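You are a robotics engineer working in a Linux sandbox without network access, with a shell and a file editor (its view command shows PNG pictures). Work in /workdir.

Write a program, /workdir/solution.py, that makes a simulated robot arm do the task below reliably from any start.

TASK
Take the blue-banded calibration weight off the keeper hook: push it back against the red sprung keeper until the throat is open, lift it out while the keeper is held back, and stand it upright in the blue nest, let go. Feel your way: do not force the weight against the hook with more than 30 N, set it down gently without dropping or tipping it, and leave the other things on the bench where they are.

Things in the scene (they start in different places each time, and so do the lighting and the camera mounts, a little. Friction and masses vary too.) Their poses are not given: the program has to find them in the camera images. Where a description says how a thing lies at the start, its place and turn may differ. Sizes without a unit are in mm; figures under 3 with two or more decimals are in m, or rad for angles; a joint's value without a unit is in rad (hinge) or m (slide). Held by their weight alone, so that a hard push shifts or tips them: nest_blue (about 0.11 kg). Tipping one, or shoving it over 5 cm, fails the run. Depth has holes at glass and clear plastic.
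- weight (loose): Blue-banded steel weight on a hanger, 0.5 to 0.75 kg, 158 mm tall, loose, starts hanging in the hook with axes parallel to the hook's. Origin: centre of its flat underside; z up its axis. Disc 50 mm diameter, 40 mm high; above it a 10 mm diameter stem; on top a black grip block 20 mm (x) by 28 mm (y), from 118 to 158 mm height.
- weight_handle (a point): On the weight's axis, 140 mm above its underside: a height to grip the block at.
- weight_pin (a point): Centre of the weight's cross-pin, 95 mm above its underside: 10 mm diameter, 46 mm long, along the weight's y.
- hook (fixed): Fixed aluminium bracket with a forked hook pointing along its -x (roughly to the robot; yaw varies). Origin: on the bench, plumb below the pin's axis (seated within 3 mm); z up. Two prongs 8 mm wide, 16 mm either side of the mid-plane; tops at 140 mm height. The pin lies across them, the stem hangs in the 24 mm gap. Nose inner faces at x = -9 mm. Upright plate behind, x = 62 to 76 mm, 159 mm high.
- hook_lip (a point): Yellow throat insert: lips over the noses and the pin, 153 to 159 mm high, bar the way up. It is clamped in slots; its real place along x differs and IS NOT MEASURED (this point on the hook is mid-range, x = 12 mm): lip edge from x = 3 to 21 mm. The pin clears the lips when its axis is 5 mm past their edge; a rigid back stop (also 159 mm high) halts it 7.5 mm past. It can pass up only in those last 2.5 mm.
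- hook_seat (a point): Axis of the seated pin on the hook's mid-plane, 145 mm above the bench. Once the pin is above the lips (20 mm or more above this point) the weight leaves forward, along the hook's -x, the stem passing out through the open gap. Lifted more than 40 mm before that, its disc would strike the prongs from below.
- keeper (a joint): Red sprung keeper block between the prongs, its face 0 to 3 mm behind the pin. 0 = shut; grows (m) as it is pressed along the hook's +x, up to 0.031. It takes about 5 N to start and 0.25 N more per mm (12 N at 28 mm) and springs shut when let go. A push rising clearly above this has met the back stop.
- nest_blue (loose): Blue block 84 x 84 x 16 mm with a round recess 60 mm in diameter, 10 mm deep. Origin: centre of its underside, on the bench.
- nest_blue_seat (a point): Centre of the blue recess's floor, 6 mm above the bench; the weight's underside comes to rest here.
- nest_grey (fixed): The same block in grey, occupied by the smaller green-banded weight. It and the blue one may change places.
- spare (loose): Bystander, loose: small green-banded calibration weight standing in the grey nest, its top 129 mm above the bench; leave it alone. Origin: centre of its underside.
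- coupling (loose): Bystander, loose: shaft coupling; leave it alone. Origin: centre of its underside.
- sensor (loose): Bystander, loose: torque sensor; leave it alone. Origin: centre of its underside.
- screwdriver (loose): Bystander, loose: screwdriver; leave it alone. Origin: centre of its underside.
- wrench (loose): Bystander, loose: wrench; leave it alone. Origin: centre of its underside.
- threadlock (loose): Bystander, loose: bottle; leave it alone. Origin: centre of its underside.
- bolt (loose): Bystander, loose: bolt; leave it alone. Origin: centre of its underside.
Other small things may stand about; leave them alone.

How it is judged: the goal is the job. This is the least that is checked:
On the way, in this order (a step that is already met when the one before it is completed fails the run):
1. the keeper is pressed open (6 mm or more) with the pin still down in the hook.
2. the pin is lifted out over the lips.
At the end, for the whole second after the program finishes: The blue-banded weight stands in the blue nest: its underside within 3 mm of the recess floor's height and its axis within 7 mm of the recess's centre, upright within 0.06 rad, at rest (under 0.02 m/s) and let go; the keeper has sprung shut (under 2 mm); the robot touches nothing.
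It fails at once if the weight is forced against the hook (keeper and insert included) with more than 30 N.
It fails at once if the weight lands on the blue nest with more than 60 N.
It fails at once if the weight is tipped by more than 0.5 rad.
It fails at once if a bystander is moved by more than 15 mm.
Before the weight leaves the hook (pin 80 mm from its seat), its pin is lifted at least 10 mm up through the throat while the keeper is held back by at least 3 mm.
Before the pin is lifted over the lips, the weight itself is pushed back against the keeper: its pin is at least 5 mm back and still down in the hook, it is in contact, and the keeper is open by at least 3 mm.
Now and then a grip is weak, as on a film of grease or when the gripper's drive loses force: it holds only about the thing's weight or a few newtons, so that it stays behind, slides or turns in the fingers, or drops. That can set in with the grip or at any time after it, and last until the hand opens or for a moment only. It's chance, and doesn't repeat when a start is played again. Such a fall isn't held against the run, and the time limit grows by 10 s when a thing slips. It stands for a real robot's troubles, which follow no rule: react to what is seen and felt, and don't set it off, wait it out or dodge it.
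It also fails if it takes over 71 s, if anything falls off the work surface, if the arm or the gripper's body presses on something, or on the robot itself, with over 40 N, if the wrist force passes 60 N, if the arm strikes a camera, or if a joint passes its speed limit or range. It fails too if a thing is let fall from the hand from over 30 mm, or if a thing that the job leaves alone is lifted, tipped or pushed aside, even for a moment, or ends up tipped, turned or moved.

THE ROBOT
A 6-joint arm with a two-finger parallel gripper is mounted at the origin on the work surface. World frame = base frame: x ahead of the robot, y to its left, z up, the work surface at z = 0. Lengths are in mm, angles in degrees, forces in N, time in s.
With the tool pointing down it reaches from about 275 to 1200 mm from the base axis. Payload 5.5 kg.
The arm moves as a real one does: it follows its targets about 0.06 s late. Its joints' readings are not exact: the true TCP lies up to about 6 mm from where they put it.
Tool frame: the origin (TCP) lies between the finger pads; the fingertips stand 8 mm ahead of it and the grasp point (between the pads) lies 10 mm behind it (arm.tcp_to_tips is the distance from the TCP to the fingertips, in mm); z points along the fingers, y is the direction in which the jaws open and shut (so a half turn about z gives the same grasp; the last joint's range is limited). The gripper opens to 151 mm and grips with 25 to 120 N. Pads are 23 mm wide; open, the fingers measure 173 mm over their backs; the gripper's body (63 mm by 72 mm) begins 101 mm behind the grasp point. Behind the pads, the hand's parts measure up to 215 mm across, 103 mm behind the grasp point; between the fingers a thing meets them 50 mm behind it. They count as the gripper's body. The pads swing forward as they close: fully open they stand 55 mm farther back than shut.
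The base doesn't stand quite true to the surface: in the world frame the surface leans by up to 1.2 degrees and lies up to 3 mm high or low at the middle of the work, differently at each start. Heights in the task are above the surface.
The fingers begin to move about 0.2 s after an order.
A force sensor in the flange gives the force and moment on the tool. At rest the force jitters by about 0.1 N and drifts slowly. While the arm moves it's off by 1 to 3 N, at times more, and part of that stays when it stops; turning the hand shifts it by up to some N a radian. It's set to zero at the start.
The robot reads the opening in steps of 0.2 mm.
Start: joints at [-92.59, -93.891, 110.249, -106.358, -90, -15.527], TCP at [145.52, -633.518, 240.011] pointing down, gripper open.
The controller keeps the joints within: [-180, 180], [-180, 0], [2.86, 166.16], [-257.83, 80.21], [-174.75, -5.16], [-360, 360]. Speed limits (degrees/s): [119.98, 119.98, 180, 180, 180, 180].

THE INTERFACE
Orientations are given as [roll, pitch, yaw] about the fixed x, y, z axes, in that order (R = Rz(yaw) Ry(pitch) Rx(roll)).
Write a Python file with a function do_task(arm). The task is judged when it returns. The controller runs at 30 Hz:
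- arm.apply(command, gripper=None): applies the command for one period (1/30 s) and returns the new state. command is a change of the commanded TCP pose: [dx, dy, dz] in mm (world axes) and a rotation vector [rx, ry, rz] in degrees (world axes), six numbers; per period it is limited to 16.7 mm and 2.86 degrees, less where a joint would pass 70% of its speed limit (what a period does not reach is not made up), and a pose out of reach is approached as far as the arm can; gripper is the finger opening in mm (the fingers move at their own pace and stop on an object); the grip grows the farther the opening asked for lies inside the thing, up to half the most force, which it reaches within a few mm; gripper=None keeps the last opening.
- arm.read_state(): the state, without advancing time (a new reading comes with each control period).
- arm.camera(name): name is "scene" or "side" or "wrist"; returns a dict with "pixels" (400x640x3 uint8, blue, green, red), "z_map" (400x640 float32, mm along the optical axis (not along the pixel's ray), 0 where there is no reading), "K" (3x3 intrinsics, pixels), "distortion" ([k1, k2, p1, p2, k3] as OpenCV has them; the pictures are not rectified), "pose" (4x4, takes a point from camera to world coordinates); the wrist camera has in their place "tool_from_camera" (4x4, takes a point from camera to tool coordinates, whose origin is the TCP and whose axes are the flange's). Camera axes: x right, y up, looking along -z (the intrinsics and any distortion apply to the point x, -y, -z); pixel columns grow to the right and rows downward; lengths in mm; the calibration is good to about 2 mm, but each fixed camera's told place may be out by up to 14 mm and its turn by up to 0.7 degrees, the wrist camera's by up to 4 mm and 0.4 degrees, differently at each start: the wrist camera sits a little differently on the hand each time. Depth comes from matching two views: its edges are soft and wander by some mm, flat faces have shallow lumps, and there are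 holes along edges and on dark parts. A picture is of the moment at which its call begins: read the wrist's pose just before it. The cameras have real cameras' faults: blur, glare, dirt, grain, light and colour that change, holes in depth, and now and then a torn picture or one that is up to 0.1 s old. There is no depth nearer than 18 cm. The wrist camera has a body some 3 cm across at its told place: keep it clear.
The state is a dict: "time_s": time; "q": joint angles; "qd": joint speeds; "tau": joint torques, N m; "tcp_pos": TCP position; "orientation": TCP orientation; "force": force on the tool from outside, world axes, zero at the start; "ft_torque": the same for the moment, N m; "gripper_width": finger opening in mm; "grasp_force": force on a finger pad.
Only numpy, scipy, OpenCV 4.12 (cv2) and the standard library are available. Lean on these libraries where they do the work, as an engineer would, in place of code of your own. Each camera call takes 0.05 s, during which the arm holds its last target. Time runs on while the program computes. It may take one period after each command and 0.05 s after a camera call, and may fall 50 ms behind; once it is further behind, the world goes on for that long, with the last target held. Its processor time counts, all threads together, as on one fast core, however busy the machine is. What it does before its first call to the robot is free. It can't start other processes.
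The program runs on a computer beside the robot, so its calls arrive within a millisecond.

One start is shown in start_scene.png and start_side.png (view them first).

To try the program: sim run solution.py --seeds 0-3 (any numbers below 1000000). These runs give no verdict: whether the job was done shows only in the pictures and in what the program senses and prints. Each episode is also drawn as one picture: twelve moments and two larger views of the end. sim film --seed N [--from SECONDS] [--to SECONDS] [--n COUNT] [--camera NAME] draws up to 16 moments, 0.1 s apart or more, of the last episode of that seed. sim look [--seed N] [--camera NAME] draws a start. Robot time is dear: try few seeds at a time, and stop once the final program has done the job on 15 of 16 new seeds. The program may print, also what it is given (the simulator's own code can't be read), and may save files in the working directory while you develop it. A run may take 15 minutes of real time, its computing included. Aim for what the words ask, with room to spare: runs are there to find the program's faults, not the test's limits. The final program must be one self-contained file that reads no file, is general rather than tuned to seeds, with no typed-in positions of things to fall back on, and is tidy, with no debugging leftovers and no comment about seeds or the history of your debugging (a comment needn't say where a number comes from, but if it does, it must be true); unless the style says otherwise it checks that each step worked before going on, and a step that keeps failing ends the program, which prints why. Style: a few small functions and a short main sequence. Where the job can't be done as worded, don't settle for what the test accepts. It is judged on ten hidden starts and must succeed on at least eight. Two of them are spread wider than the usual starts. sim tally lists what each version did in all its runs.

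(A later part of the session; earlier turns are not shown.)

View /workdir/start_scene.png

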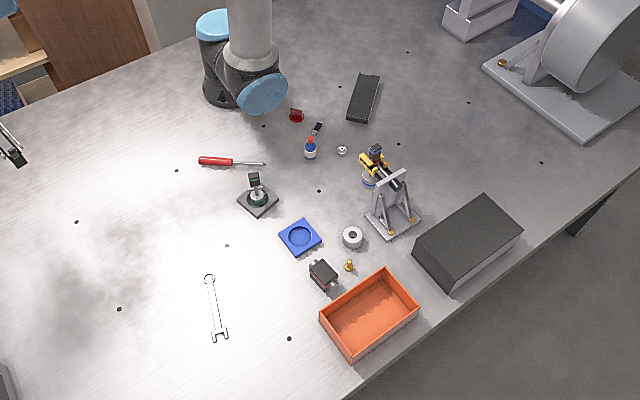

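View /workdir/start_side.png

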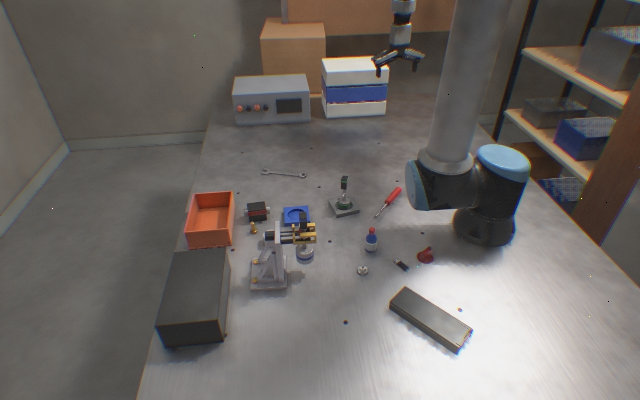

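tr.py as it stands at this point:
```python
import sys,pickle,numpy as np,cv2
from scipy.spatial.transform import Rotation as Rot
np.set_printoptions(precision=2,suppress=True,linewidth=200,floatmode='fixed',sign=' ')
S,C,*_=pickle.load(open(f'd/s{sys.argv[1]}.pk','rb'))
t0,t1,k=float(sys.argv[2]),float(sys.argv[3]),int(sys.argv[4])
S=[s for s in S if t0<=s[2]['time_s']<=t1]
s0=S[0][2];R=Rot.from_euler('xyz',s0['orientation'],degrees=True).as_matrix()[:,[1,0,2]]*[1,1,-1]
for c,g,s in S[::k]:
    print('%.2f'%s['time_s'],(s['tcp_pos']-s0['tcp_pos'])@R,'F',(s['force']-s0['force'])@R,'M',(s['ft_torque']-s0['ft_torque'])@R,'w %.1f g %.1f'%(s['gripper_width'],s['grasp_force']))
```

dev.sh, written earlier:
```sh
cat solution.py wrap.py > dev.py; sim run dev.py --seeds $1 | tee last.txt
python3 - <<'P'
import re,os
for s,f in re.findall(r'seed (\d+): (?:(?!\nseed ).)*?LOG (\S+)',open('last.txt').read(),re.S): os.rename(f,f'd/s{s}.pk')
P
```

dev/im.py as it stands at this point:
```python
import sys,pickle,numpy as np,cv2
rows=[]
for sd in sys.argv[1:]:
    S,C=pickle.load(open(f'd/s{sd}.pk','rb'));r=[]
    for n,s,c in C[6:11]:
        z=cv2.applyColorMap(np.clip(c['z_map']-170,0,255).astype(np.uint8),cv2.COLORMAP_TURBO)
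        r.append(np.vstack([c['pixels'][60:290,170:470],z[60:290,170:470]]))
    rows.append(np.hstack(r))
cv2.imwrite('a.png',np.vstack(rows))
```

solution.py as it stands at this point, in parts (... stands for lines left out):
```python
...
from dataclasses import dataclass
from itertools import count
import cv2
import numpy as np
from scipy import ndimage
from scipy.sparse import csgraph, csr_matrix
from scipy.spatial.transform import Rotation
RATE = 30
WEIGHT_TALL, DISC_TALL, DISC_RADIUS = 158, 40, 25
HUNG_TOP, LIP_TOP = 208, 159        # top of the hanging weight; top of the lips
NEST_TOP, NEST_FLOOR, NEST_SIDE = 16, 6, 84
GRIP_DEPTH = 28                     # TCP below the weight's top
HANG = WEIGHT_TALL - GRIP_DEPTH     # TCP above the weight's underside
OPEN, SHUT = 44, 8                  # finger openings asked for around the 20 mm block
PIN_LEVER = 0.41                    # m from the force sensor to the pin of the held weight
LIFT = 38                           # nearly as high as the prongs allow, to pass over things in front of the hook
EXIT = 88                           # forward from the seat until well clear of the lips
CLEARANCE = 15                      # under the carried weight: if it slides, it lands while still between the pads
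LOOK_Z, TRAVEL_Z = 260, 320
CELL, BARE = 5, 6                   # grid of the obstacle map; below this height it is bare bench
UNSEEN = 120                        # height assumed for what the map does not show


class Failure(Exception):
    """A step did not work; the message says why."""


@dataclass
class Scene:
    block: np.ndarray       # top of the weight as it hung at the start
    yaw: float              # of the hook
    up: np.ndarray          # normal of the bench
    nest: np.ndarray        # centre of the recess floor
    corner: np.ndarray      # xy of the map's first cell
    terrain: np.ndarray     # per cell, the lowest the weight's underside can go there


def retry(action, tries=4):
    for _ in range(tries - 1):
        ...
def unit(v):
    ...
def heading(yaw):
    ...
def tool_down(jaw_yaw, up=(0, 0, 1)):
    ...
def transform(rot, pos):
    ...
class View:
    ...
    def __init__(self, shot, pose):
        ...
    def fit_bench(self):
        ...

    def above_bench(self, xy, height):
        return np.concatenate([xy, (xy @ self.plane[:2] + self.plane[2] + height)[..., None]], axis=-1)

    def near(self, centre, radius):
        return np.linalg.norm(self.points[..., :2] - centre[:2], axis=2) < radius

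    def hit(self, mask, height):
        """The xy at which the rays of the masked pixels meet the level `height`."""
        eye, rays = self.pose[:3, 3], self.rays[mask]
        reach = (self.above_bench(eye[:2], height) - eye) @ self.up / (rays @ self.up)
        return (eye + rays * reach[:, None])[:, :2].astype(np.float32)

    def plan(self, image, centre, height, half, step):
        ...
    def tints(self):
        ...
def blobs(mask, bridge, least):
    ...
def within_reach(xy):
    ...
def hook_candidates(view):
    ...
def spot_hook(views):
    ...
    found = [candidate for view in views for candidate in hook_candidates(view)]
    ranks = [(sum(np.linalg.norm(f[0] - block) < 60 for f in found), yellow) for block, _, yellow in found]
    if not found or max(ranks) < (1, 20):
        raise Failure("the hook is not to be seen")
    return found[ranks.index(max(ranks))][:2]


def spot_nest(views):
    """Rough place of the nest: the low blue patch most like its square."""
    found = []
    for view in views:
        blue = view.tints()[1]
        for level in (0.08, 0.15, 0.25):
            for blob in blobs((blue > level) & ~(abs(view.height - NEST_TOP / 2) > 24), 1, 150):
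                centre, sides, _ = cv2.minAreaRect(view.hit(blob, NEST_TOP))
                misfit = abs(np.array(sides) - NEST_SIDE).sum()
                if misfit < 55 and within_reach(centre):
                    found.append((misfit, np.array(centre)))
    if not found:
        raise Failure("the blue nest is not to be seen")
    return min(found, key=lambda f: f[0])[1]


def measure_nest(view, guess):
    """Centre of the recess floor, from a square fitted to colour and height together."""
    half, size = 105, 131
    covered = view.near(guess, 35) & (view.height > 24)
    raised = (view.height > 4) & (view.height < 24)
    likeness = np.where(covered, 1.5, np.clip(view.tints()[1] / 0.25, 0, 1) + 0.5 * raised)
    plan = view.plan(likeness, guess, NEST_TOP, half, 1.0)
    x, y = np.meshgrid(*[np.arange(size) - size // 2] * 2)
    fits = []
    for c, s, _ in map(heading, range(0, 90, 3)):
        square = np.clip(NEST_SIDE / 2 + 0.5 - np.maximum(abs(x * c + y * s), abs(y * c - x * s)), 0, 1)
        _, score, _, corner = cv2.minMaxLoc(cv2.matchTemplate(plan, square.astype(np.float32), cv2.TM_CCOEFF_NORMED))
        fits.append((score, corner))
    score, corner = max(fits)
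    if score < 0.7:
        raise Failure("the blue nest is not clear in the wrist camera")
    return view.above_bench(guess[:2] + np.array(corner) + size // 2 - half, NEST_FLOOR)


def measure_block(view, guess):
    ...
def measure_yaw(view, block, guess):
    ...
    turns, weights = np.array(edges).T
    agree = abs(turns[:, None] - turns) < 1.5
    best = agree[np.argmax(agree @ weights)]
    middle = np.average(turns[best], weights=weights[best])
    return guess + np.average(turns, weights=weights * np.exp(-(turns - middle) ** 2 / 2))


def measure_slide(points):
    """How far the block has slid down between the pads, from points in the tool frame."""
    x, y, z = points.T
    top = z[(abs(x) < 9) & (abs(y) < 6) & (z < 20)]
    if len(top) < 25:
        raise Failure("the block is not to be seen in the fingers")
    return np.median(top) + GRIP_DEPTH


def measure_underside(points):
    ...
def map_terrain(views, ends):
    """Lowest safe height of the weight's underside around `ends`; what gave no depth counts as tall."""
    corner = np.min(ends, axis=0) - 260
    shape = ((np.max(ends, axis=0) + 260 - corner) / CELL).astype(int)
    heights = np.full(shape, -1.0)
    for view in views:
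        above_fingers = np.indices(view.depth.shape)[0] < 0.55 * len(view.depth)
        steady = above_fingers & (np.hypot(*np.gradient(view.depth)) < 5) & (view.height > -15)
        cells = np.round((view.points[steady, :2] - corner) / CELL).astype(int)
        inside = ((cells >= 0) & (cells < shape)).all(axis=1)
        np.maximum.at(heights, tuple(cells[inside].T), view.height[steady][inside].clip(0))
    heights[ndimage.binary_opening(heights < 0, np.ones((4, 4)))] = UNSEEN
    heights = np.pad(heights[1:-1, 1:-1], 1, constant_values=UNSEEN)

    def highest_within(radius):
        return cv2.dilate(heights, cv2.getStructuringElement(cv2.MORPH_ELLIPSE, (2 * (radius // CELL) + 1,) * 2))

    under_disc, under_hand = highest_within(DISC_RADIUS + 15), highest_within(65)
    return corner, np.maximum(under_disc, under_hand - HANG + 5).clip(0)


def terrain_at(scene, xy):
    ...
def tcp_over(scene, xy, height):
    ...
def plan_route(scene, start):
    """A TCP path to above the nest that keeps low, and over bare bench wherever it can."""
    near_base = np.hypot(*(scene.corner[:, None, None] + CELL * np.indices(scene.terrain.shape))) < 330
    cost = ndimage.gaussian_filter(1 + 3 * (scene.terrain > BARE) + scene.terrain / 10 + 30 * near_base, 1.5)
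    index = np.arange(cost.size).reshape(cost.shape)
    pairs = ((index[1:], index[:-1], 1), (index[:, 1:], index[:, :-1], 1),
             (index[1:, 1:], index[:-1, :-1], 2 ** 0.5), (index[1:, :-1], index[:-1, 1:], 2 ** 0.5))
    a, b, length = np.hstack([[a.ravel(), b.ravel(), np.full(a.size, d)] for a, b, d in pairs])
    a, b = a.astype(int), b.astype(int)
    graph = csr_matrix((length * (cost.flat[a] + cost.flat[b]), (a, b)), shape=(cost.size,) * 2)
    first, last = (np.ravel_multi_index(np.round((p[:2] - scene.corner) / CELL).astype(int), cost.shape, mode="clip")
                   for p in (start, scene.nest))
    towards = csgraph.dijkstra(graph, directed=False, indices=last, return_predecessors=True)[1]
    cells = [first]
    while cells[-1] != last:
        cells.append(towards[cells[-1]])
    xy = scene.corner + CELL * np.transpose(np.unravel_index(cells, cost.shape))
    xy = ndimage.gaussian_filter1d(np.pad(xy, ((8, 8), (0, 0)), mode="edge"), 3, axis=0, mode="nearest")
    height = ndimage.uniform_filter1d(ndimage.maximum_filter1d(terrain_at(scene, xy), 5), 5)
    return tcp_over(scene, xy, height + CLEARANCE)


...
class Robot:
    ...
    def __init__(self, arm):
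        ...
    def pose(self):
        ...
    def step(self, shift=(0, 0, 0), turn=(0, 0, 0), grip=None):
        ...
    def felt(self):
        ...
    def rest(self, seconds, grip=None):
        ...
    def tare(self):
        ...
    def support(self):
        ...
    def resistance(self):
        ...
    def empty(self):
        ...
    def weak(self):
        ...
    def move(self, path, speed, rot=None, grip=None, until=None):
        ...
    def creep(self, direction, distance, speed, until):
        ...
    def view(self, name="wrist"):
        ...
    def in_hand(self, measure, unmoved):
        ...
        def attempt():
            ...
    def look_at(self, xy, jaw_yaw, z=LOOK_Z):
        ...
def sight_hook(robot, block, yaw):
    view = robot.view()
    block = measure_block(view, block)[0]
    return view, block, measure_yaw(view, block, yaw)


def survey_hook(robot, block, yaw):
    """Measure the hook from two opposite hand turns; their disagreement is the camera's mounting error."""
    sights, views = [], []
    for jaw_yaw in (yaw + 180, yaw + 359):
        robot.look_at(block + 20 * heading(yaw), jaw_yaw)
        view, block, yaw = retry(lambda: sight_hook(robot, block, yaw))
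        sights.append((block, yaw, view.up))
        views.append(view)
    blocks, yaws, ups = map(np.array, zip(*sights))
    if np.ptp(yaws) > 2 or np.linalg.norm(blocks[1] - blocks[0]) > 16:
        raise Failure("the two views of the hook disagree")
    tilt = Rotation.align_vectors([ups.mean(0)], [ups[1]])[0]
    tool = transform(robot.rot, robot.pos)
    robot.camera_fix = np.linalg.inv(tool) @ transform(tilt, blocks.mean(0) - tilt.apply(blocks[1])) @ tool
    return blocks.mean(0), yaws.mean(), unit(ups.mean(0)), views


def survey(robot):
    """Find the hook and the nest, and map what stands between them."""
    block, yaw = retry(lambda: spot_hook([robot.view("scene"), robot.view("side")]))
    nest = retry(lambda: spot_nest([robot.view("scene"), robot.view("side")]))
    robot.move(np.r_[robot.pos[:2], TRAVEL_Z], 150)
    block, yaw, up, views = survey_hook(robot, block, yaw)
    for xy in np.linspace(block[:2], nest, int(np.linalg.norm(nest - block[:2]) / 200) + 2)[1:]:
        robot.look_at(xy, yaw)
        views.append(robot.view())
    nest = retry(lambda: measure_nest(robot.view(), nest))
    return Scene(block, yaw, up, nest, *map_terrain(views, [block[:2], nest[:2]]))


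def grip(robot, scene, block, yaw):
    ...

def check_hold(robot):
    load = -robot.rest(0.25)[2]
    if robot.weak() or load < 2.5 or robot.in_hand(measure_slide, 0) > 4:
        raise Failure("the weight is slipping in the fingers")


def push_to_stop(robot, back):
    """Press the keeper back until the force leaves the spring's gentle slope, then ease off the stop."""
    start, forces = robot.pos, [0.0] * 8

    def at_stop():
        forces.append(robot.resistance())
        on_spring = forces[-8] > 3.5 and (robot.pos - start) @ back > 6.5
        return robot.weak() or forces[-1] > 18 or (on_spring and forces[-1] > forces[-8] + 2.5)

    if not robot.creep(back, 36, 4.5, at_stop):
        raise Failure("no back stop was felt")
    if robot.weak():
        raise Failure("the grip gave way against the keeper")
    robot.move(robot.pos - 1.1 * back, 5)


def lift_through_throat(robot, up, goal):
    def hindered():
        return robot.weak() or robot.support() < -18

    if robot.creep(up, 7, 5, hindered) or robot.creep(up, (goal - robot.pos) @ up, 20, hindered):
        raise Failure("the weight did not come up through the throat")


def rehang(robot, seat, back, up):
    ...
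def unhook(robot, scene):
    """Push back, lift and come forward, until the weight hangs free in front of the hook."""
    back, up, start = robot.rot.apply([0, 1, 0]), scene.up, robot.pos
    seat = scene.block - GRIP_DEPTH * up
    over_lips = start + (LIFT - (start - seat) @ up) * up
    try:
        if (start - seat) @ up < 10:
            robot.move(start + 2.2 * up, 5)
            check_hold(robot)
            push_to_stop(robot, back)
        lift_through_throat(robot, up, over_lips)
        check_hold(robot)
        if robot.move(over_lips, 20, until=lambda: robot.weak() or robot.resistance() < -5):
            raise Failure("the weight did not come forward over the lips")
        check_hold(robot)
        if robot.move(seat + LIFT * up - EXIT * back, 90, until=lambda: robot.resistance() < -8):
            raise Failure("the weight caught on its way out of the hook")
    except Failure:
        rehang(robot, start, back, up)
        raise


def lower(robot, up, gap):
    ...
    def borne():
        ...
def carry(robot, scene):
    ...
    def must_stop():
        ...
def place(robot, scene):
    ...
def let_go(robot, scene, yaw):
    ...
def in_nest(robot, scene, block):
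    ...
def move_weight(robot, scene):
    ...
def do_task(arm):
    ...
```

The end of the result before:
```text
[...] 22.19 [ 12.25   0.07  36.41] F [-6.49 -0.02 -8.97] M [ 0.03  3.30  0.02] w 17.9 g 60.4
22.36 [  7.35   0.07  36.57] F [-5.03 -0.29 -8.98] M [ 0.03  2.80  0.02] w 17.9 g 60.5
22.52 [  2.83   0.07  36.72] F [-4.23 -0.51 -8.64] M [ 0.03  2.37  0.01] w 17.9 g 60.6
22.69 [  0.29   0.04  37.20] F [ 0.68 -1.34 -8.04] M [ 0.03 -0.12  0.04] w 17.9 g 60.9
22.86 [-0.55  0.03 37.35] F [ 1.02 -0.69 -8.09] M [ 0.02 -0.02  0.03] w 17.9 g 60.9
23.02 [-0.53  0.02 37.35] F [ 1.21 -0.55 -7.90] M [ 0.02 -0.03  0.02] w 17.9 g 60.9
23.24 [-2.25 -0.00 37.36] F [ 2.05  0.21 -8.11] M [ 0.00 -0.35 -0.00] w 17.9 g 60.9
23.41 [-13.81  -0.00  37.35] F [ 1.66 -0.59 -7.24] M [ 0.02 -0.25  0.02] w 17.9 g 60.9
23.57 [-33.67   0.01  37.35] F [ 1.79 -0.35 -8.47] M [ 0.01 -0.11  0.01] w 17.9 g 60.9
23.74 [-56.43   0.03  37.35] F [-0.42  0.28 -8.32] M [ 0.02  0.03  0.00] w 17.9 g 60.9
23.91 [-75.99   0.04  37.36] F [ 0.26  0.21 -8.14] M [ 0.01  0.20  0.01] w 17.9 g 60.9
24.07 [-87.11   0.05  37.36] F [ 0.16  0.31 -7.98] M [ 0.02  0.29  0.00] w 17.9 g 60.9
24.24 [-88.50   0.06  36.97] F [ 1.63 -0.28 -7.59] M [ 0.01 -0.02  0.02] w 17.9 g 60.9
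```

```bash
cd /workdir; python3 - <<'E'
s=open('solution.py').read()
def rep(a,b):
    global s
    assert s.count(a)==1,a
    s=s.replace(a,b)
rep("EXIT = 88                           # forward from the seat until well clear of the lips","EXIT = 88                           # forward from the seat until well clear of the lips, where there is room")
rep("    up: np.ndarray          # normal of the bench\n","    way_out: float          # how far the weight is to come forward before it may rise\n    up: np.ndarray          # normal of the bench\n")
rep('''    def hit(self, mask, height):''','''    def steady(self):
        """Pixels whose depth is not smeared across an edge."""
        return np.hypot(*np.gradient(self.depth)) < 5

    def hit(self, mask, height):''')
rep("(np.hypot(*np.gradient(view.depth)) < 5)","view.steady()")
rep('''def measure_slide(points):''','''def measure_way_out(view, block, yaw):
    """How far forward to come: the disc clear of the lips, yet short of anything too tall to pass over."""
    seen = view.steady() & (view.height > HUNG_TOP - WEIGHT_TALL + LIFT + 3) & (view.height < HUNG_TOP - 20)
    ahead, aside = np.array([-heading(yaw), heading(yaw + 90)]) @ (view.points[seen] - block).T
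    lips = (abs(view.height[seen] - LIP_TOP) < 6) & (abs(aside) < 30) & (ahead > 0) & (ahead < 50)
    if lips.sum() < 30:
        raise Failure("the lips are not clear in the wrist camera")
    lips_end = np.percentile(ahead[lips], 99) + 2
    need = lips_end + np.sqrt(DISC_RADIUS ** 2 - 12 ** 2)       # the lips begin 12 mm from the mid-plane
    reach = DISC_RADIUS + 3
    lane = (ahead > lips_end + 20) & (abs(aside) < reach)
    touches = np.sort(ahead[lane] - np.sqrt(reach ** 2 - aside[lane] ** 2))
    room = touches[5] if len(touches) > 5 else np.inf
    return min(max((need + room) / 2, need + 3), EXIT)


def measure_slide(points):''')
rep('''    return view, block, measure_yaw(view, block, yaw)
''','''    yaw = measure_yaw(view, block, yaw)
    return view, block, yaw, measure_way_out(view, block, yaw)
''')
rep("view, block, yaw = retry(","view, block, yaw, way_out = retry(")
rep("sights.append((block, yaw, view.up))","sights.append((block, yaw, way_out, view.up))")
rep("blocks, yaws, ups = map","blocks, yaws, ways_out, ups = map")
rep("yaws.mean(), unit(","yaws.mean(), ways_out.min(), unit(")
rep("block, yaw, up, views = survey_hook","block, yaw, way_out, up, views = survey_hook")
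rep("Scene(block, yaw, up,","Scene(block, yaw, way_out, up,")
rep("- EXIT * back, 90","- scene.way_out * back, 90")
rep('''    height = ndimage.uniform_filter1d(''','''    xy[0] = start[:2]
    height = ndimage.uniform_filter1d(''')
a=s.index("def push_to_stop");b=s.index("def lift_through")
s=s[:a]+'''def push_to_stop(robot, back, up):
    """Press the keeper back until the force leaves the spring's gentle slope, then ease off the stop."""
    forces = [0.0] * 8
    for travel in np.arange(0, 36, 0.15):
        bearing_down = robot.support() > 0.5
        robot.step(0.15 * back + 0.04 * bearing_down * up)
        if robot.weak():
            raise Failure("the grip gave way against the keeper")
        forces.append(robot.resistance())
        on_spring = travel > 6.5 and forces[-8] > 3.5
        if forces[-1] > 18 or (on_spring and forces[-1] > forces[-8] + 2.5):
            robot.move(robot.pos - 1.1 * back, 5)
            return
    raise Failure("no back stop was felt")


'''+s[b:]
rep("push_to_stop(robot, back)\n","push_to_stop(robot, back, up)\n")
open('solution.py','w').write(s)
E
python3 - <<'E'
import solution as S,pickle,numpy as np
from scipy.spatial.transform import Rotation as Rot
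for sd in(300,301,306,202,220,223,106):
    L,C,X=pickle.load(open(f'd/s{sd}.pk','rb'));sc=X['scene'];o=[]
    for n,s,c in C[4:6]:
        v=S.View(c,S.transform(Rot.from_euler('xyz',s['orientation'],degrees=True),s['tcp_pos'])@c['tool_from_camera'])
        b=S.measure_block(v,sc['block'])[0];o.append(round(S.measure_way_out(v,b,sc['yaw']),1))
    print(sd,o)
E
cp dev/dev.sh .; bash dev.sh 301,306 | grep -v drawn; sim tally | tail -1; python3 tr.py 301 22 26 3 | cut -c1-100
```

```text
300 [88, 88]
301 [np.float64(64.5), np.float64(65.3)]
306 [88, 88]
202 [88, 88]
220 [88, 88]
223 [88, 88]
106 [88, 88]
seed 301: ran (36.79 s, 0.19 s of it while the program computed)
  peaks (forces smoothed over 0.04 s; joint_speed as a share of its limit): {'wrist_N': 11.48, 'joint_speed': 0.51}
  printed:
    the weight is 2.0 mm from the recess's centre, +0.3 mm from its floor
    done: the weight stands in the blue nest
    survey@9.9  | grip@14.2  | push_to_stop@18.3 F7.7 | unhook@23.1  | plan_route@23.1  | carry@30.0  | measure_underside@30.2 [  0.2  -1.  130.5] | lower@33.2 0.4 | in_nest@35.5 [0.5 1.9 0.3]
    LOG d/L5378280793.pk
seed 306: ran (34.32 s, 0.25 s of it while the program computed)
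  peaks (forces smoothed over 0.04 s; joint_speed as a share of its limit): {'wrist_N': 10.91, 'joint_speed': 0.53}
  printed:
    the weight is 2.1 mm from the recess's centre, -0.5 mm from its floor
    done: the weight stands in the blue nest
    survey@9.3  | grip@13.2  | push_to_stop@17.2 F6.6 | unhook@22.3  | plan_route@22.3  | carry@27.4  | measure_underside@27.6 [  1.2  -1.2 131.1] | lower@30.6 -0.2 | in_nest@33.0 [ 0.8 -2.  -0.5]
    WEAK 12.85 16.6333 14
    LOG d/L5376258212.pk
2 run
The program as it stands hasn't run.
22.02 [ 0.00  0.00  0.00] F [ 0.00  0.00  0.00] M [ 0.00  0.00  0.00] w 18.1 g 60.8
22.12 [-0.46 -0.02  0.08] F [ 0.60  0.29 -0.21] M [ 0.04 -0.09 -0.01] w 18.1 g 60.7
22.23 [-0.44 -0.03  0.08] F [ 0.60  0.06 -0.32] M [ 0.03 -0.11 -0.00] w 18.1 g 60.7
22.32 [-0.43 -0.03  0.07] F [ 0.56  0.27 -0.27] M [ 0.03 -0.11 -0.01] w 18.1 g 60.7
22.48 [-1.41 -0.06  0.08] F [ 3.64  0.68 -0.50] M [ 0.01 -0.50 -0.04] w 18.1 g 60.8
22.57 [-7.23 -0.06  0.05] F [ 2.53  1.29 -0.72] M [ 0.02 -0.48 -0.04] w 18.1 g 60.8
22.68 [-17.74  -0.03  -0.02] F [ 2.56  0.99  0.23] M [ 0.04 -0.31 -0.04] w 18.1 g 60.8
22.77 [-30.92  -0.03   0.02] F [ 1.77  0.96  1.18] M [ 0.04 -0.08 -0.04] w 18.1 g 60.8
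22.88 [-44.45   0.00   0.02] F [ 0.34 -0.04 -0.15] M [ 0.03  0.04 -0.00] w 18.1 g 60.7
22.98 [-55.79  -0.02   0.10] F [-0.92  0.84  0.00] M [ 0.03  0.19 -0.03] w 18.1 g 60.7
23.07 [-63.07   0.04   0.03] F [ 0.17  1.12  0.06] M [ 0.05  0.34 -0.04] w 18.1 g 60.7
23.18 [-65.07   0.02   0.07] F [-0.04  0.18  0.30] M [ 0.03  0.03 -0.01] w 18.1 g 60.7
23.27 [-65.04   0.03   0.55] F [ 0.36  0.28  0.03] M [ 0.02 -0.07 -0.01] w 18.1 g 60.8
23.38 [-65.01   0.03   1.76] F [-0.13 -0.25  0.03] M [ 0.02 -0.10  0.01] w 18.1 g 60.8
23.48 [-65.02   0.04   3.72] F [ 0.71 -0.06 -1.39] M [ 0.01 -0.12  0.01] w 18.1 g 60.8
23.62 [-65.03   0.03   6.53] F [-0.03 -0.32 -1.76] M [-0.04 -0.05 -0.00] w 18.1 g 60.7
23.73 [-65.12   0.08   9.72] F [ 0.23 -0.43 -0.83] M [-0.05 -0.11  0.01] w 18.1 g 60.7
23.82 [-65.14   0.07  13.87] F [-0.28  0.25 -0.41] M [ 0.01 -0.09  0.01] w 18.1 g 60.7
23.93 [-65.19   0.09  18.65] F [ 1.10  0.05 -1.70] M [ 0.02 -0.12 -0.00] w 18.1 g 60.7
24.07 [-65.22   0.07  24.37] F [ 0.44  0.08 -2.42] M [-0.09 -0.02 -0.01] w 18.1 g 60.7
24.18 [-65.37   0.17  30.12] F [ 0.94 -0.72 -0.40] M [-0.10 -0.11  0.01] w 18.1 g 60.7
24.27 [-65.38   0.15  37.00] F [ 0.25 -0.22 -0.21] M [-0.01 -0.11 -0.02] w 18.1 g 60.7
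24.38 [-65.46   0.17  44.41] F [ 0.42  0.38 -0.81] M [ 0.02 -0.11 -0.02] w 18.1 g 60.7
24.52 [-65.52   0.15  52.78] F [-0.02 -0.63 -2.69] M [-0.10  0.01  0.01] w 18.1 g 60.7
24.62 [-65.73   0.28  60.83] F [ 0.07  1.22 -0.53] M [-0.16 -0.12 -0.05] w 18.1 g 60.8
24.73 [-65.74   0.25  70.16] F [-0.24  0.73 -0.99] M [-0.03 -0.12 -0.03] w 18.1 g 60.8
24.82 [-65.84   0.28  79.88] F [-0.04 -0.06 -0.58] M [ 0.01 -0.13 -0.00] w 18.1 g 60.8
24.98 [-65.12  -0.98  88.90] F [ 2.39  4.60  0.07] M [ 0.92 -0.62 -0.02] w 18.1 g 60.8
25.07 [-67.81  -9.69  88.33] F [-0.42  0.54 -0.31] M [-0.26 -0.10 -0.04] w 18.1 g 60.8
25.18 [-71.66 -20.29  87.95] F [ 0.31  0.24 -0.08] M [-0.10 -0.08 -0.02] w 18.1 g 60.8
25.27 [-75.52 -31.28  87.60] F [ 0.32 -0.94  0.89] M [ 0.01 -0.05  0.02] w 18.1 g 60.8
25.43 [-78.80 -41.22  82.50] F [ 1.39  4.21  2.65] M [ 1.44 -0.40 -0.06] w 18.1 g 60.9
25.52 [-81.22 -48.28  73.24] F [ 1.01  1.21  0.67] M [ 0.33 -0.07 -0.02] w 18.1 g 60.8
25.62 [-82.82 -53.14  61.82] F [ 0.03 -0.02  0.98] M [-0.16 -0.05 -0.01] w 18.1 g 60.8
25.73 [-83.62 -55.44  48.92] F [ 0.03  0.77  0.67] M [-0.11 -0.05 -0.02] w 18.1 g 60.8
25.88 [-84.47 -57.96  35.30] F [ 0.53  1.50  4.20] M [ 0.69 -0.33 -0.01] w 18.1 g 61.0
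25.98 [-85.00 -60.72  22.98] F [ 0.34  0.55  0.24] M [ 0.39 -0.09 -0.01] w 18.1 g 60.8
```

```bash
cd /workdir; sim tally | tail -2; sim run solution.py --seeds 400-407 | grep -v drawn; sim tally | tail -1
```

```text
version 16, dev.py: 2 runs, on seeds 301,306; peak wrist force 12 N, highest fall 0 mm, largest shift of a thing to be left alone 0 mm
The program as it stands hasn't run.
seed 400: ran (45.96 s, 0.21 s of it while the program computed)
  peaks (forces smoothed over 0.04 s; joint_speed as a share of its limit): {'wrist_N': 14.77, 'joint_speed': 0.54}
  printed:
    14.0 s: the grip did not take
    the weight is 1.8 mm from the recess's centre, +0.6 mm from its floor
    done: the weight stands in the blue nest
seed 401: ran (64.42 s, 0.23 s of it while the program computed)
  peaks (forces smoothed over 0.04 s; joint_speed as a share of its limit): {'wrist_N': 13.5, 'joint_speed': 0.61}
  printed:
    29.2 s: the weight is slipping in the fingers
    34.0 s: the grip did not take
    the weight is 1.3 mm from the recess's centre, -1.0 mm from its floor
    done: the weight stands in the blue nest
seed 402: ran (42.3 s, 0.25 s of it while the program computed)
  peaks (forces smoothed over 0.04 s; joint_speed as a share of its limit): {'wrist_N': 13.22, 'joint_speed': 0.52}
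  printed:
    the weight is 0.5 mm from the recess's centre, -0.5 mm from its floor
    done: the weight stands in the blue nest
seed 403: ran (14.25 s, 0.28 s of it while the program computed)
  peaks (forces smoothed over 0.04 s; joint_speed as a share of its limit): {'wrist_N': 3.76, 'joint_speed': 0.7}
  printed:
    looking again: the blue nest is not clear in the wrist camera
    looking again: the blue nest is not clear in the wrist camera
    looking again: the blue nest is not clear in the wrist camera
    stopped: the blue nest is not clear in the wrist camera
seed 404: ran (35.53 s, 0.16 s of it while the program computed)
  peaks (forces smoothed over 0.04 s; joint_speed as a share of its limit): {'wrist_N': 11.07, 'joint_speed': 0.63}
  printed:
    the weight is 0.8 mm from the recess's centre, +0.2 mm from its floor
    done: the weight stands in the blue nest
seed 405: ran (35.92 s, 0.1 s of it while the program computed)
  peaks (forces smoothed over 0.04 s; joint_speed as a share of its limit): {'wrist_N': 11.82, 'joint_speed': 0.52}
  printed:
    the weight is 1.1 mm from the recess's centre, -0.0 mm from its floor
    done: the weight stands in the blue nest
seed 406: ran (37.23 s, 0.21 s of it while the program computed)
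  peaks (forces smoothed over 0.04 s; joint_speed as a share of its limit): {'wrist_N': 14.07, 'joint_speed': 0.56}
  printed:
    the weight is 1.8 mm from the recess's centre, +0.4 mm from its floor
    done: the weight stands in the blue nest
seed 407: ran (42.03 s, 0.23 s of it while the program computed)
  peaks (forces smoothed over 0.04 s; joint_speed as a share of its limit): {'wrist_N': 12.35, 'joint_speed': 0.57}
  printed:
    the weight is 1.2 mm from the recess's centre, +0.3 mm from its floor
    done: the weight stands in the blue nest
8 run
version 17, solution.py as it stands: 8 runs, on seeds 400-407; peak wrist force 15 N, highest fall 0 mm, largest shift of a thing to be left alone 0 mm
```

```bash
cd /workdir; bash dev.sh 403 | grep -v drawn; cat > v17.py <<'E'
import solution as S,pickle,numpy as np,cv2
from scipy.spatial.transform import Rotation as Rot
np.set_printoptions(precision=1,suppress=True)
L,C,X=pickle.load(open('d/s403.pk','rb'));r=[]
for n,s,c in C[2:4]:
    v=S.View(c,c['pose'])
    try:print(n,S.spot_nest([v]))
    except S.Failure:print('none')
    r.append(np.vstack([c['pixels'],cv2.applyColorMap(np.clip(v.tints()[1]*500,0,255).astype(np.uint8),cv2.COLORMAP_TURBO)]))
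n,s,c=C[-1];print(s['tcp_pos'],[x[1]['tcp_pos'] for x in C[4:9]])
v=S.View(c,S.transform(Rot.from_euler('xyz',s['orientation'],degrees=True),s['tcp_pos'])@c['tool_from_camera'])
r.append(np.vstack([c['pixels'],cv2.applyColorMap(np.clip(v.tints()[1]*500,0,255).astype(np.uint8),cv2.COLORMAP_TURBO)]))
cv2.imwrite('a.png',np.hstack(r))
E
python3 v17.py
```

View /workdir/a.png

```text
seed 403: ran (14.37 s, 0.4 s of it while the program computed)
  peaks (forces smoothed over 0.04 s; joint_speed as a share of its limit): {'wrist_N': 3.75, 'joint_speed': 0.7}
  printed:
    looking again: the blue nest is not clear in the wrist camera
    looking again: the blue nest is not clear in the wrist camera
    looking again: the blue nest is not clear in the wrist camera
    stopped: the blue nest is not clear in the wrist camera
    
    LOG d/L5591037312.pk
1 run
scene [ 63.  950.3]
side [574.3  16.3]
[ 84.6 883.7 260. ] [array([462.3, 374.7, 260. ]), array([507. , 234.6, 260. ]), array([390.5, 395.1, 260. ]), array([288.5, 557.9, 260. ]), array([186.6, 720.8, 260. ])]
```

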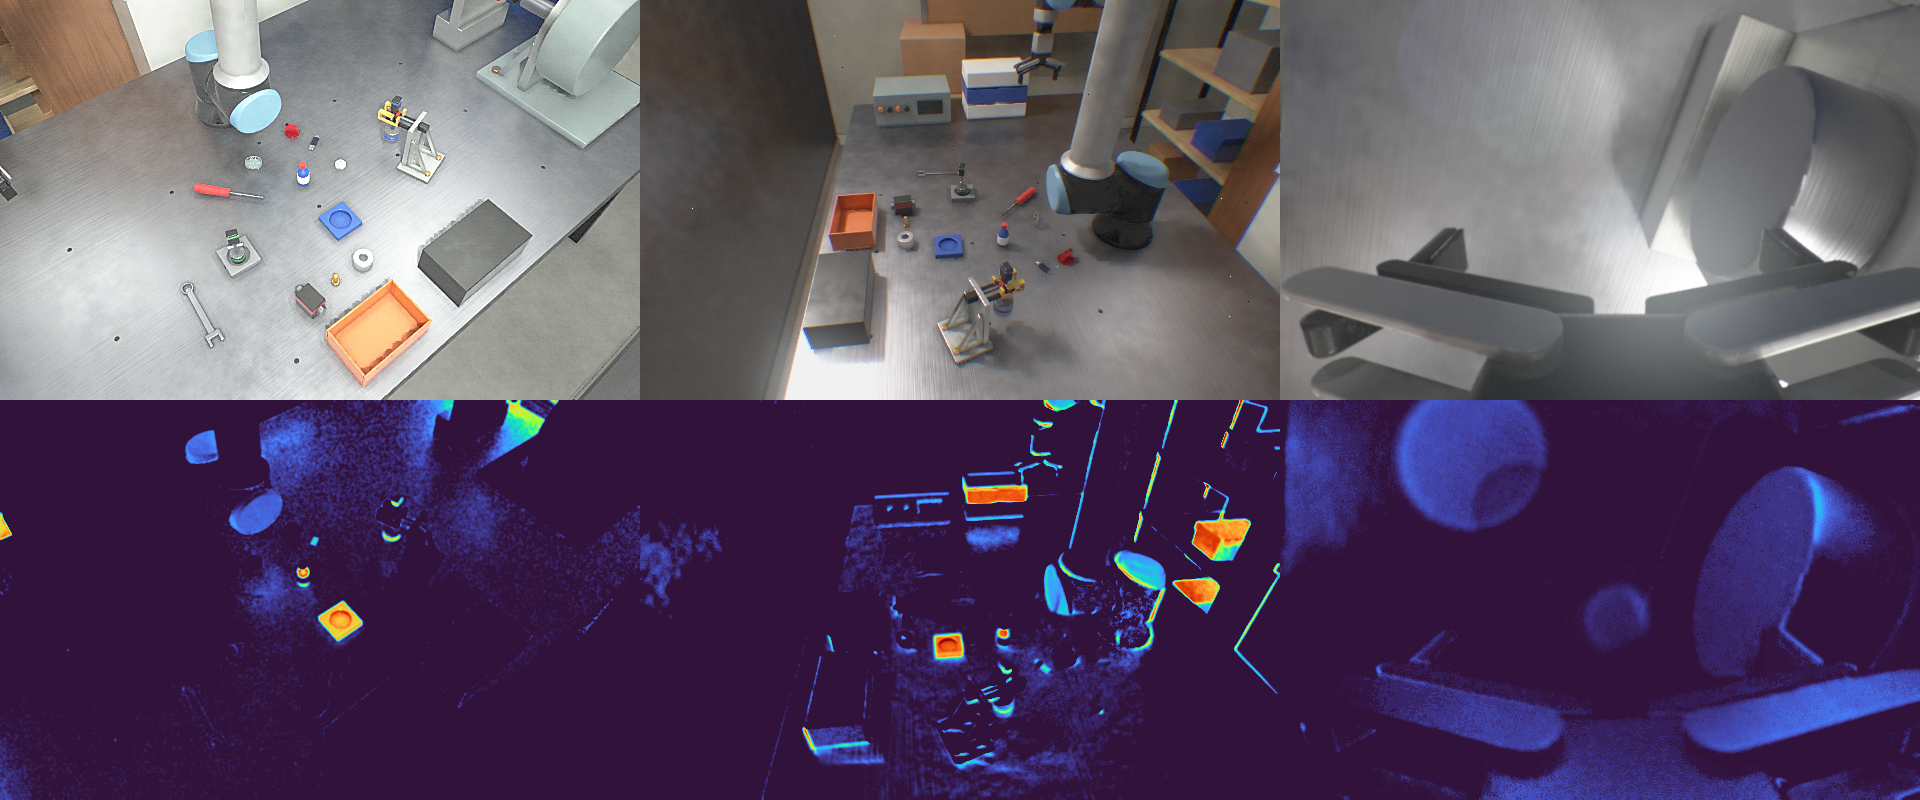

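```bash
cd /workdir; cp solution.py old.py; python3 - <<'E'
s=open('solution.py').read()
a=s.index("def spot_nest");b=s.index("def measure_nest")
s=s[:a]+'''def nest_candidates(view):
    """Low blue patches of about the nest's size: (place, merit), the bluer and truer the better."""
    blue = view.tints()[1]
    for level in (0.08, 0.15, 0.25):
        for blob in blobs((blue > level) & ~(abs(view.height - NEST_TOP / 2) > 24), 1, 150):
            centre, sides, _ = cv2.minAreaRect(view.hit(blob, NEST_TOP))
            misfit = abs(np.array(sides) - NEST_SIDE).sum()
            if misfit < 55 and within_reach(centre):
                yield np.array(centre), np.median(blue[blob]) - misfit / 200


def spot_nest(views):
    """Rough place of the nest: seen by most cameras, and then the best match."""
    found = [list(nest_candidates(view)) for view in views]
    ranked = [(sum(any(np.linalg.norm(other - place) < 60 for other, _ in seen) for seen in found), merit, *place)
              for place, merit in sum(found, [])]
    if not ranked:
        raise Failure("the blue nest is not to be seen")
    return np.array(max(ranked)[2:])


'''+s[b:]
s=s.replace("half, size = 105, 131","half, size = 115, 131")
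open('solution.py','w').write(s)
E
python3 - <<'E'
import solution as S,old,pickle,numpy as np,glob
np.set_printoptions(precision=0,suppress=True)
Ds=[pickle.load(open(f,'rb'))[1] for f in sorted(glob.glob('d/g*.pk'))]+[{n:c for n,s,c in pickle.load(open(f,'rb'))[1][2:4]} for f in glob.glob('d/s*.pk')]
for D in Ds:
    V=[S.View(D[n],D[n]['pose']) for n in('scene','side')];p=S.spot_nest(V);h=S.spot_hook(V)[0]
    c=[list(S.nest_candidates(v)) for v in V]
    good=[round(float(max([m for q,m in x if np.linalg.norm(q-p)<60],default=-9)),2) for x in c];bad=[round(float(m),2) for x in c for q,m in x if np.linalg.norm(q-p)>=60]
    print(p,int(np.linalg.norm(p-old.spot_nest(V))),good,bad,h[:2])
E
sim film --seed 401 --from 26 --to 41 --n 16 --camera wrist
```

```text
[ 547. -313.] 0 [0.34, 0.31] [-0.15, -0.09] [510. 174.]
[ 552. -323.] 0 [0.37, 0.31] [] [516. 194.]
[ 638. -264.] 32 [0.2, 0.32] [-0.1] [584. 130.]
[608.   3.] 0 [0.35, 0.28] [-0.12] [577. 252.]
[ 669. -170.] 0 [0.32, 0.3] [] [428.  69.]
[620. -34.] 35 [0.33, 0.35] [] [445. 213.]
[ 565. -295.] 0 [0.35, 0.31] [] [564. 288.]
[598.  10.] 0 [0.31, 0.29] [] [606. 254.]
[627. -52.] 0 [0.36, 0.33] [] [577. 228.]
[ 476. -125.] 0 [0.37, 0.31] [] [475.  99.]
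[569. -59.] 6 [0.3, 0.35] [] [460. 162.]
[542.  21.] 0 [0.32, 0.28] [] [505. 309.]
[ 544. -101.] 0 [0.34, 0.3] [] [601. 287.]
[628. -69.] 23 [0.36, 0.36] [] [462. 189.]
[450. -24.] 0 [0.34, -9.0] [] [503. 121.]
[439.  24.] 0 [0.35, 0.07] [] [454. 179.]
[ 461. -157.] 0 [0.32, 0.29] [] [483. 131.]
[ 465. -175.] 0 [0.32, 0.32] [] [563. 178.]
[454. -18.] 0 [0.33, 0.3] [] [540.  99.]
[431. -83.] 0 [0.33, 0.04] [] [566. 257.]
[509. -35.] 0 [0.34, 0.28] [] [575. 172.]
[542. -69.] 0 [0.36, 0.29] [] [448. 184.]
[ 627. -103.] 0 [0.37, 0.3] [] [495.  56.]
[626. -42.] 9 [0.32, 0.33] [] [473. 292.]
[ 600. -360.] 0 [0.33, 0.3] [] [588. 258.]
[ 604. -255.] 0 [0.32, 0.27] [] [469.  57.]
[ 442. -169.] 22 [0.34, 0.34] [] [580.  92.]
[ 622. -137.] 7 [0.33, 0.38] [] [475. 130.]
[572.  20.] 0 [0.3, 0.29] [-0.17] [527. 244.]
[ 573. -143.] 0 [0.36, 0.32] [] [499. 214.]
[ 582. -381.] 0 [0.38, 0.27] [-0.06] [555. 205.]
[ 495. -258.] 0 [0.16, 0.26] [-0.14] [570. 286.]
[ 497. -190.] 27 [0.27, 0.31] [] [459. 340.]
[499. -85.] 8 [0.2, 0.33] [] [520. 334.]
[522.  14.] 13 [0.19, 0.32] [] [600. 163.]
[500.  -1.] 0 [0.32, 0.17] [-0.13] [573. 146.]
[ 628. -326.] 26 [0.28, 0.31] [-0.12] [582. 165.]
[ 689. -102.] 0 [0.29, 0.24] [] [504.  93.]
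[ 479. -201.] 14 [0.17, 0.34] [] [499. 259.]
[ 583. -178.] 0 [0.34, 0.32] [] [552. 332.]
[ 425. -132.] 26 [0.2, 0.26] [] [435.  72.]
[ 504. -322.] 0 [0.35, 0.3] [] [619.  34.]
[ 627. -103.] 0 [0.36, 0.3] [] [494.  54.]
[ 569. -177.] 0 [0.39, 0.33] [] [483.  53.]
[ 473. -242.] 0 [0.35, 0.28] [-0.07, -0.05] [572. 145.]
[ 604. -255.] 0 [0.32, 0.3] [-0.09] [472.  56.]
[574.  16.] 1064 [0.29, 0.32] [0.08] [467. 301.]
[ 668. -169.] 0 [0.31, 0.3] [] [432.  72.]
picture: /workdir/pics/part_2_401.png
```

View /workdir/pics/part_2_401.png

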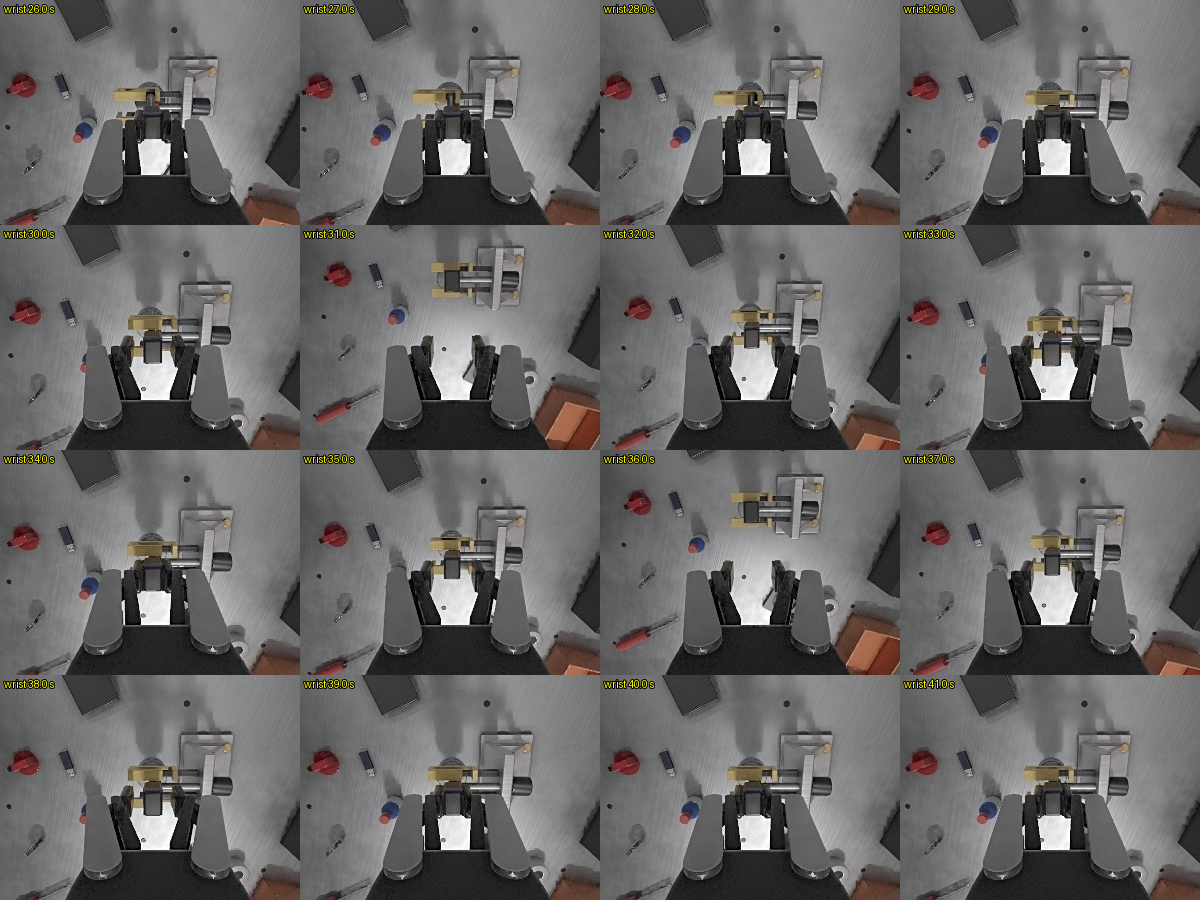

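```bash
cd /workdir; python3 - <<'E'
s=open('solution.py').read()
a="    return np.array(max(ranked)[2:])\n"
assert a in s
s=s.replace(a,"""    places = np.array(ranked)[:, 2:]
    return places[np.linalg.norm(places - max(ranked)[2:], axis=1) < 60].mean(0)
""")
open('solution.py','w').write(s)
E
sim run solution.py --seeds 403,500-507 | grep -v -e drawn -e printed; sim tally | tail -1
```

```text
seed 403: ran (37.42 s, 0.22 s of it while the program computed)
  peaks (forces smoothed over 0.04 s; joint_speed as a share of its limit): {'wrist_N': 11.49, 'joint_speed': 0.7}
    the weight is 2.4 mm from the recess's centre, +0.6 mm from its floor
    done: the weight stands in the blue nest
seed 500: ran (45.63 s, 0.22 s of it while the program computed)
  peaks (forces smoothed over 0.04 s; joint_speed as a share of its limit): {'wrist_N': 13.66, 'joint_speed': 0.65}
    the weight is 0.9 mm from the recess's centre, -0.5 mm from its floor
    done: the weight stands in the blue nest
seed 501: ran (41.18 s, 0.45 s of it while the program computed)
  peaks (forces smoothed over 0.04 s; joint_speed as a share of its limit): {'wrist_N': 11.09, 'joint_speed': 0.55}
    the weight is 0.8 mm from the recess's centre, -0.4 mm from its floor
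    done: the weight stands in the blue nest
seed 502: ran (37.98 s, 0.29 s of it while the program computed)
  peaks (forces smoothed over 0.04 s; joint_speed as a share of its limit): {'wrist_N': 13.81, 'joint_speed': 0.56}
    the weight is 1.1 mm from the recess's centre, +0.1 mm from its floor
    done: the weight stands in the blue nest
seed 503: ran (40.85 s, 0.28 s of it while the program computed)
  peaks (forces smoothed over 0.04 s; joint_speed as a share of its limit): {'wrist_N': 16.12, 'joint_speed': 0.51}
    the weight is 2.0 mm from the recess's centre, -0.8 mm from its floor
    done: the weight stands in the blue nest
seed 504: ran (38.15 s, 0.25 s of it while the program computed)
  peaks (forces smoothed over 0.04 s; joint_speed as a share of its limit): {'wrist_N': 13.83, 'joint_speed': 0.53}
    the weight is 0.6 mm from the recess's centre, +0.8 mm from its floor
    done: the weight stands in the blue nest
seed 505: ran (40.36 s, 0.14 s of it while the program computed)
  peaks (forces smoothed over 0.04 s; joint_speed as a share of its limit): {'wrist_N': 14.71, 'joint_speed': 0.65}
    the weight is 0.5 mm from the recess's centre, +0.3 mm from its floor
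    done: the weight stands in the blue nest
seed 506: ran (37.79 s, 0.23 s of it while the program computed)
  peaks (forces smoothed over 0.04 s; joint_speed as a share of its limit): {'wrist_N': 13.31, 'joint_speed': 0.6}
    the weight is 1.7 mm from the recess's centre, -0.1 mm from its floor
    done: the weight stands in the blue nest
seed 507: ran (47.6 s, 0.33 s of it while the program computed)
  peaks (forces smoothed over 0.04 s; joint_speed as a share of its limit): {'wrist_N': 14.24, 'joint_speed': 0.64}
    the weight is 0.8 mm from the recess's centre, -0.4 mm from its floor
    done: the weight stands in the blue nest
9 run
version 18, solution.py as it stands: 9 runs, on seeds 403,500-507; peak wrist force 16 N, highest fall 0 mm, largest shift of a thing to be left alone 0 mm
```

```bash
cd /workdir; sim run solution.py --seeds 508-515 | grep -v -e drawn -e printed; sim tally | tail -1; python3 - <<'E'
import cv2,numpy as np,glob,os
r=[]
for s in range(500,516):
    im=cv2.imread(max(glob.glob(f'pics/film_*_{s}.png'),key=os.path.getmtime))
    r.append(np.hstack([im[700:880,210:400],im[860:1040,800:1060]]))
cv2.imwrite('a.png',np.vstack([np.hstack(r[i:i+4]) for i in range(0,16,4)]))
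E
```

View /workdir/a.png

```text
seed 508: ran (45.84 s, 0.33 s of it while the program computed)
  peaks (forces smoothed over 0.04 s; joint_speed as a share of its limit): {'wrist_N': 12.58, 'joint_speed': 0.62}
    the weight is 0.4 mm from the recess's centre, +0.8 mm from its floor
    done: the weight stands in the blue nest
seed 509: ran (41.85 s, 0.32 s of it while the program computed)
  peaks (forces smoothed over 0.04 s; joint_speed as a share of its limit): {'wrist_N': 11.37, 'joint_speed': 0.61}
    the weight is 1.6 mm from the recess's centre, -0.0 mm from its floor
    done: the weight stands in the blue nest
seed 510: ran (42.18 s, 0.32 s of it while the program computed)
  peaks (forces smoothed over 0.04 s; joint_speed as a share of its limit): {'wrist_N': 12.97, 'joint_speed': 0.54}
    the weight is 1.0 mm from the recess's centre, +0.4 mm from its floor
    done: the weight stands in the blue nest
seed 511: ran (40.15 s, 0.27 s of it while the program computed)
  peaks (forces smoothed over 0.04 s; joint_speed as a share of its limit): {'wrist_N': 14.96, 'joint_speed': 0.55}
    the weight is 1.2 mm from the recess's centre, +0.7 mm from its floor
    done: the weight stands in the blue nest
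seed 512: ran (42.91 s, 0.17 s of it while the program computed)
  peaks (forces smoothed over 0.04 s; joint_speed as a share of its limit): {'wrist_N': 11.82, 'joint_speed': 0.54}
    the weight is 0.6 mm from the recess's centre, -0.0 mm from its floor
    done: the weight stands in the blue nest
seed 513: ran (41.01 s, 0.17 s of it while the program computed)
  peaks (forces smoothed over 0.04 s; joint_speed as a share of its limit): {'wrist_N': 12.09, 'joint_speed': 0.58}
    the weight is 0.5 mm from the recess's centre, -0.3 mm from its floor
    done: the weight stands in the blue nest
seed 514: ran (43.27 s, 0.27 s of it while the program computed)
  peaks (forces smoothed over 0.04 s; joint_speed as a share of its limit): {'wrist_N': 12.61, 'joint_speed': 0.63}
    the weight is 1.5 mm from the recess's centre, +0.2 mm from its floor
    done: the weight stands in the blue nest
seed 515: ran (42.15 s, 0.25 s of it while the program computed)
  peaks (forces smoothed over 0.04 s; joint_speed as a share of its limit): {'wrist_N': 14.03, 'joint_speed': 0.51}
    the weight is 1.0 mm from the recess's centre, +0.2 mm from its floor
    done: the weight stands in the blue nest
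8 run
version 18, solution.py as it stands: 17 runs, on seeds 403,500-515; peak wrist force 16 N, highest fall 0 mm, largest shift of a thing to be left alone 0 mm
```

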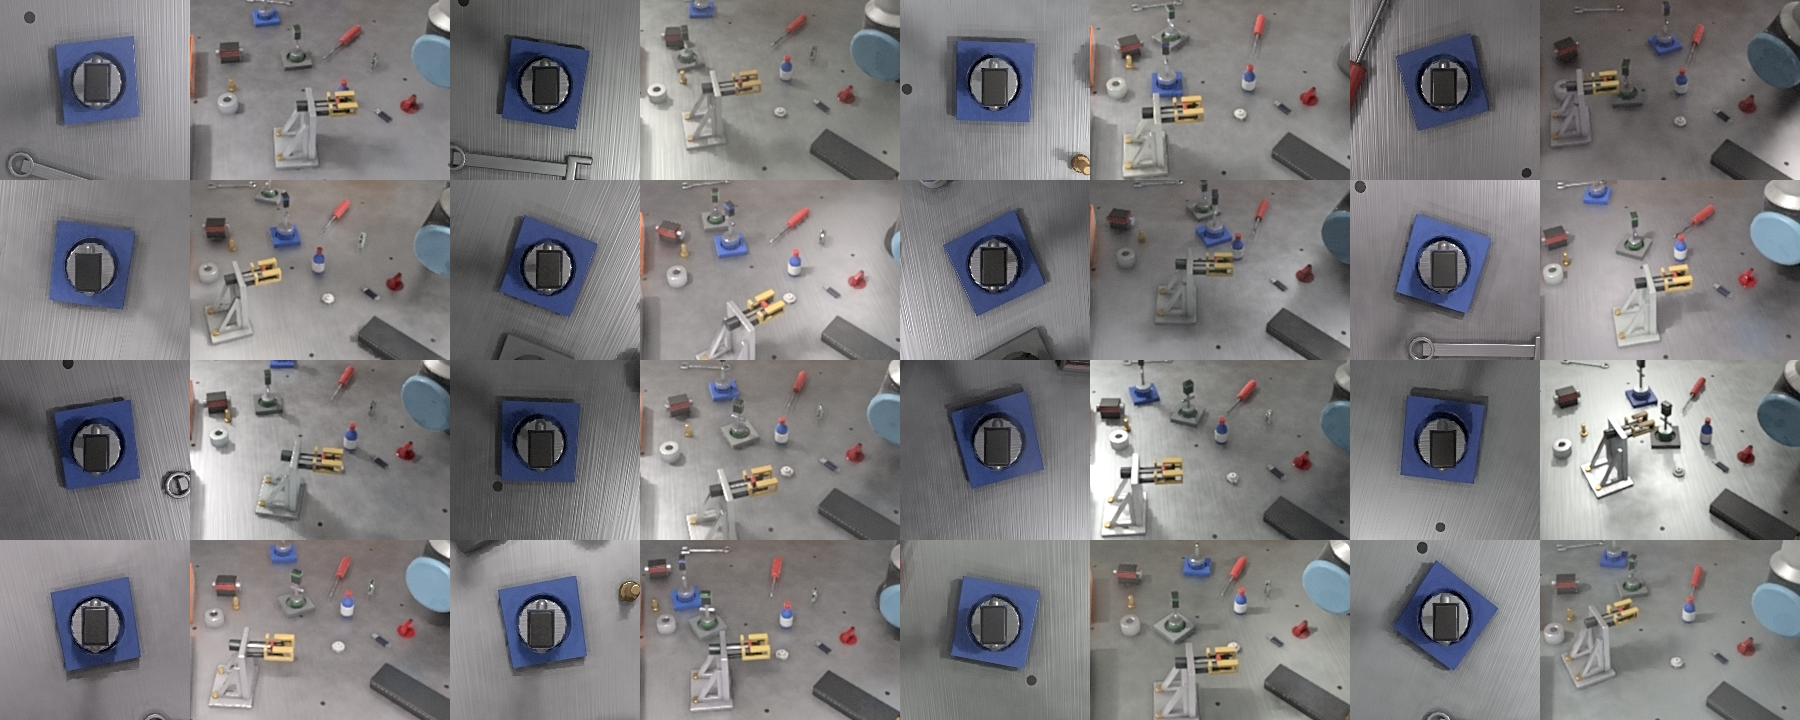

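```bash
cd /workdir; rm -rf __pycache__; mv -f d t3*.py o3*.txt v1*.py old.py wrap.py tr.py mp.py dev.py dev.sh last.txt a.png dev/; ls; grep -niE "seed|open\(|pickle" solution.py; sim tally | tail -1
```

```text
dev
pics
solution.py
start_scene.png
start_side.png
version 18, solution.py as it stands: 17 runs, on seeds 403,500-515; peak wrist force 16 N, highest fall 0 mm, largest shift of a thing to be left alone 0 mm
```

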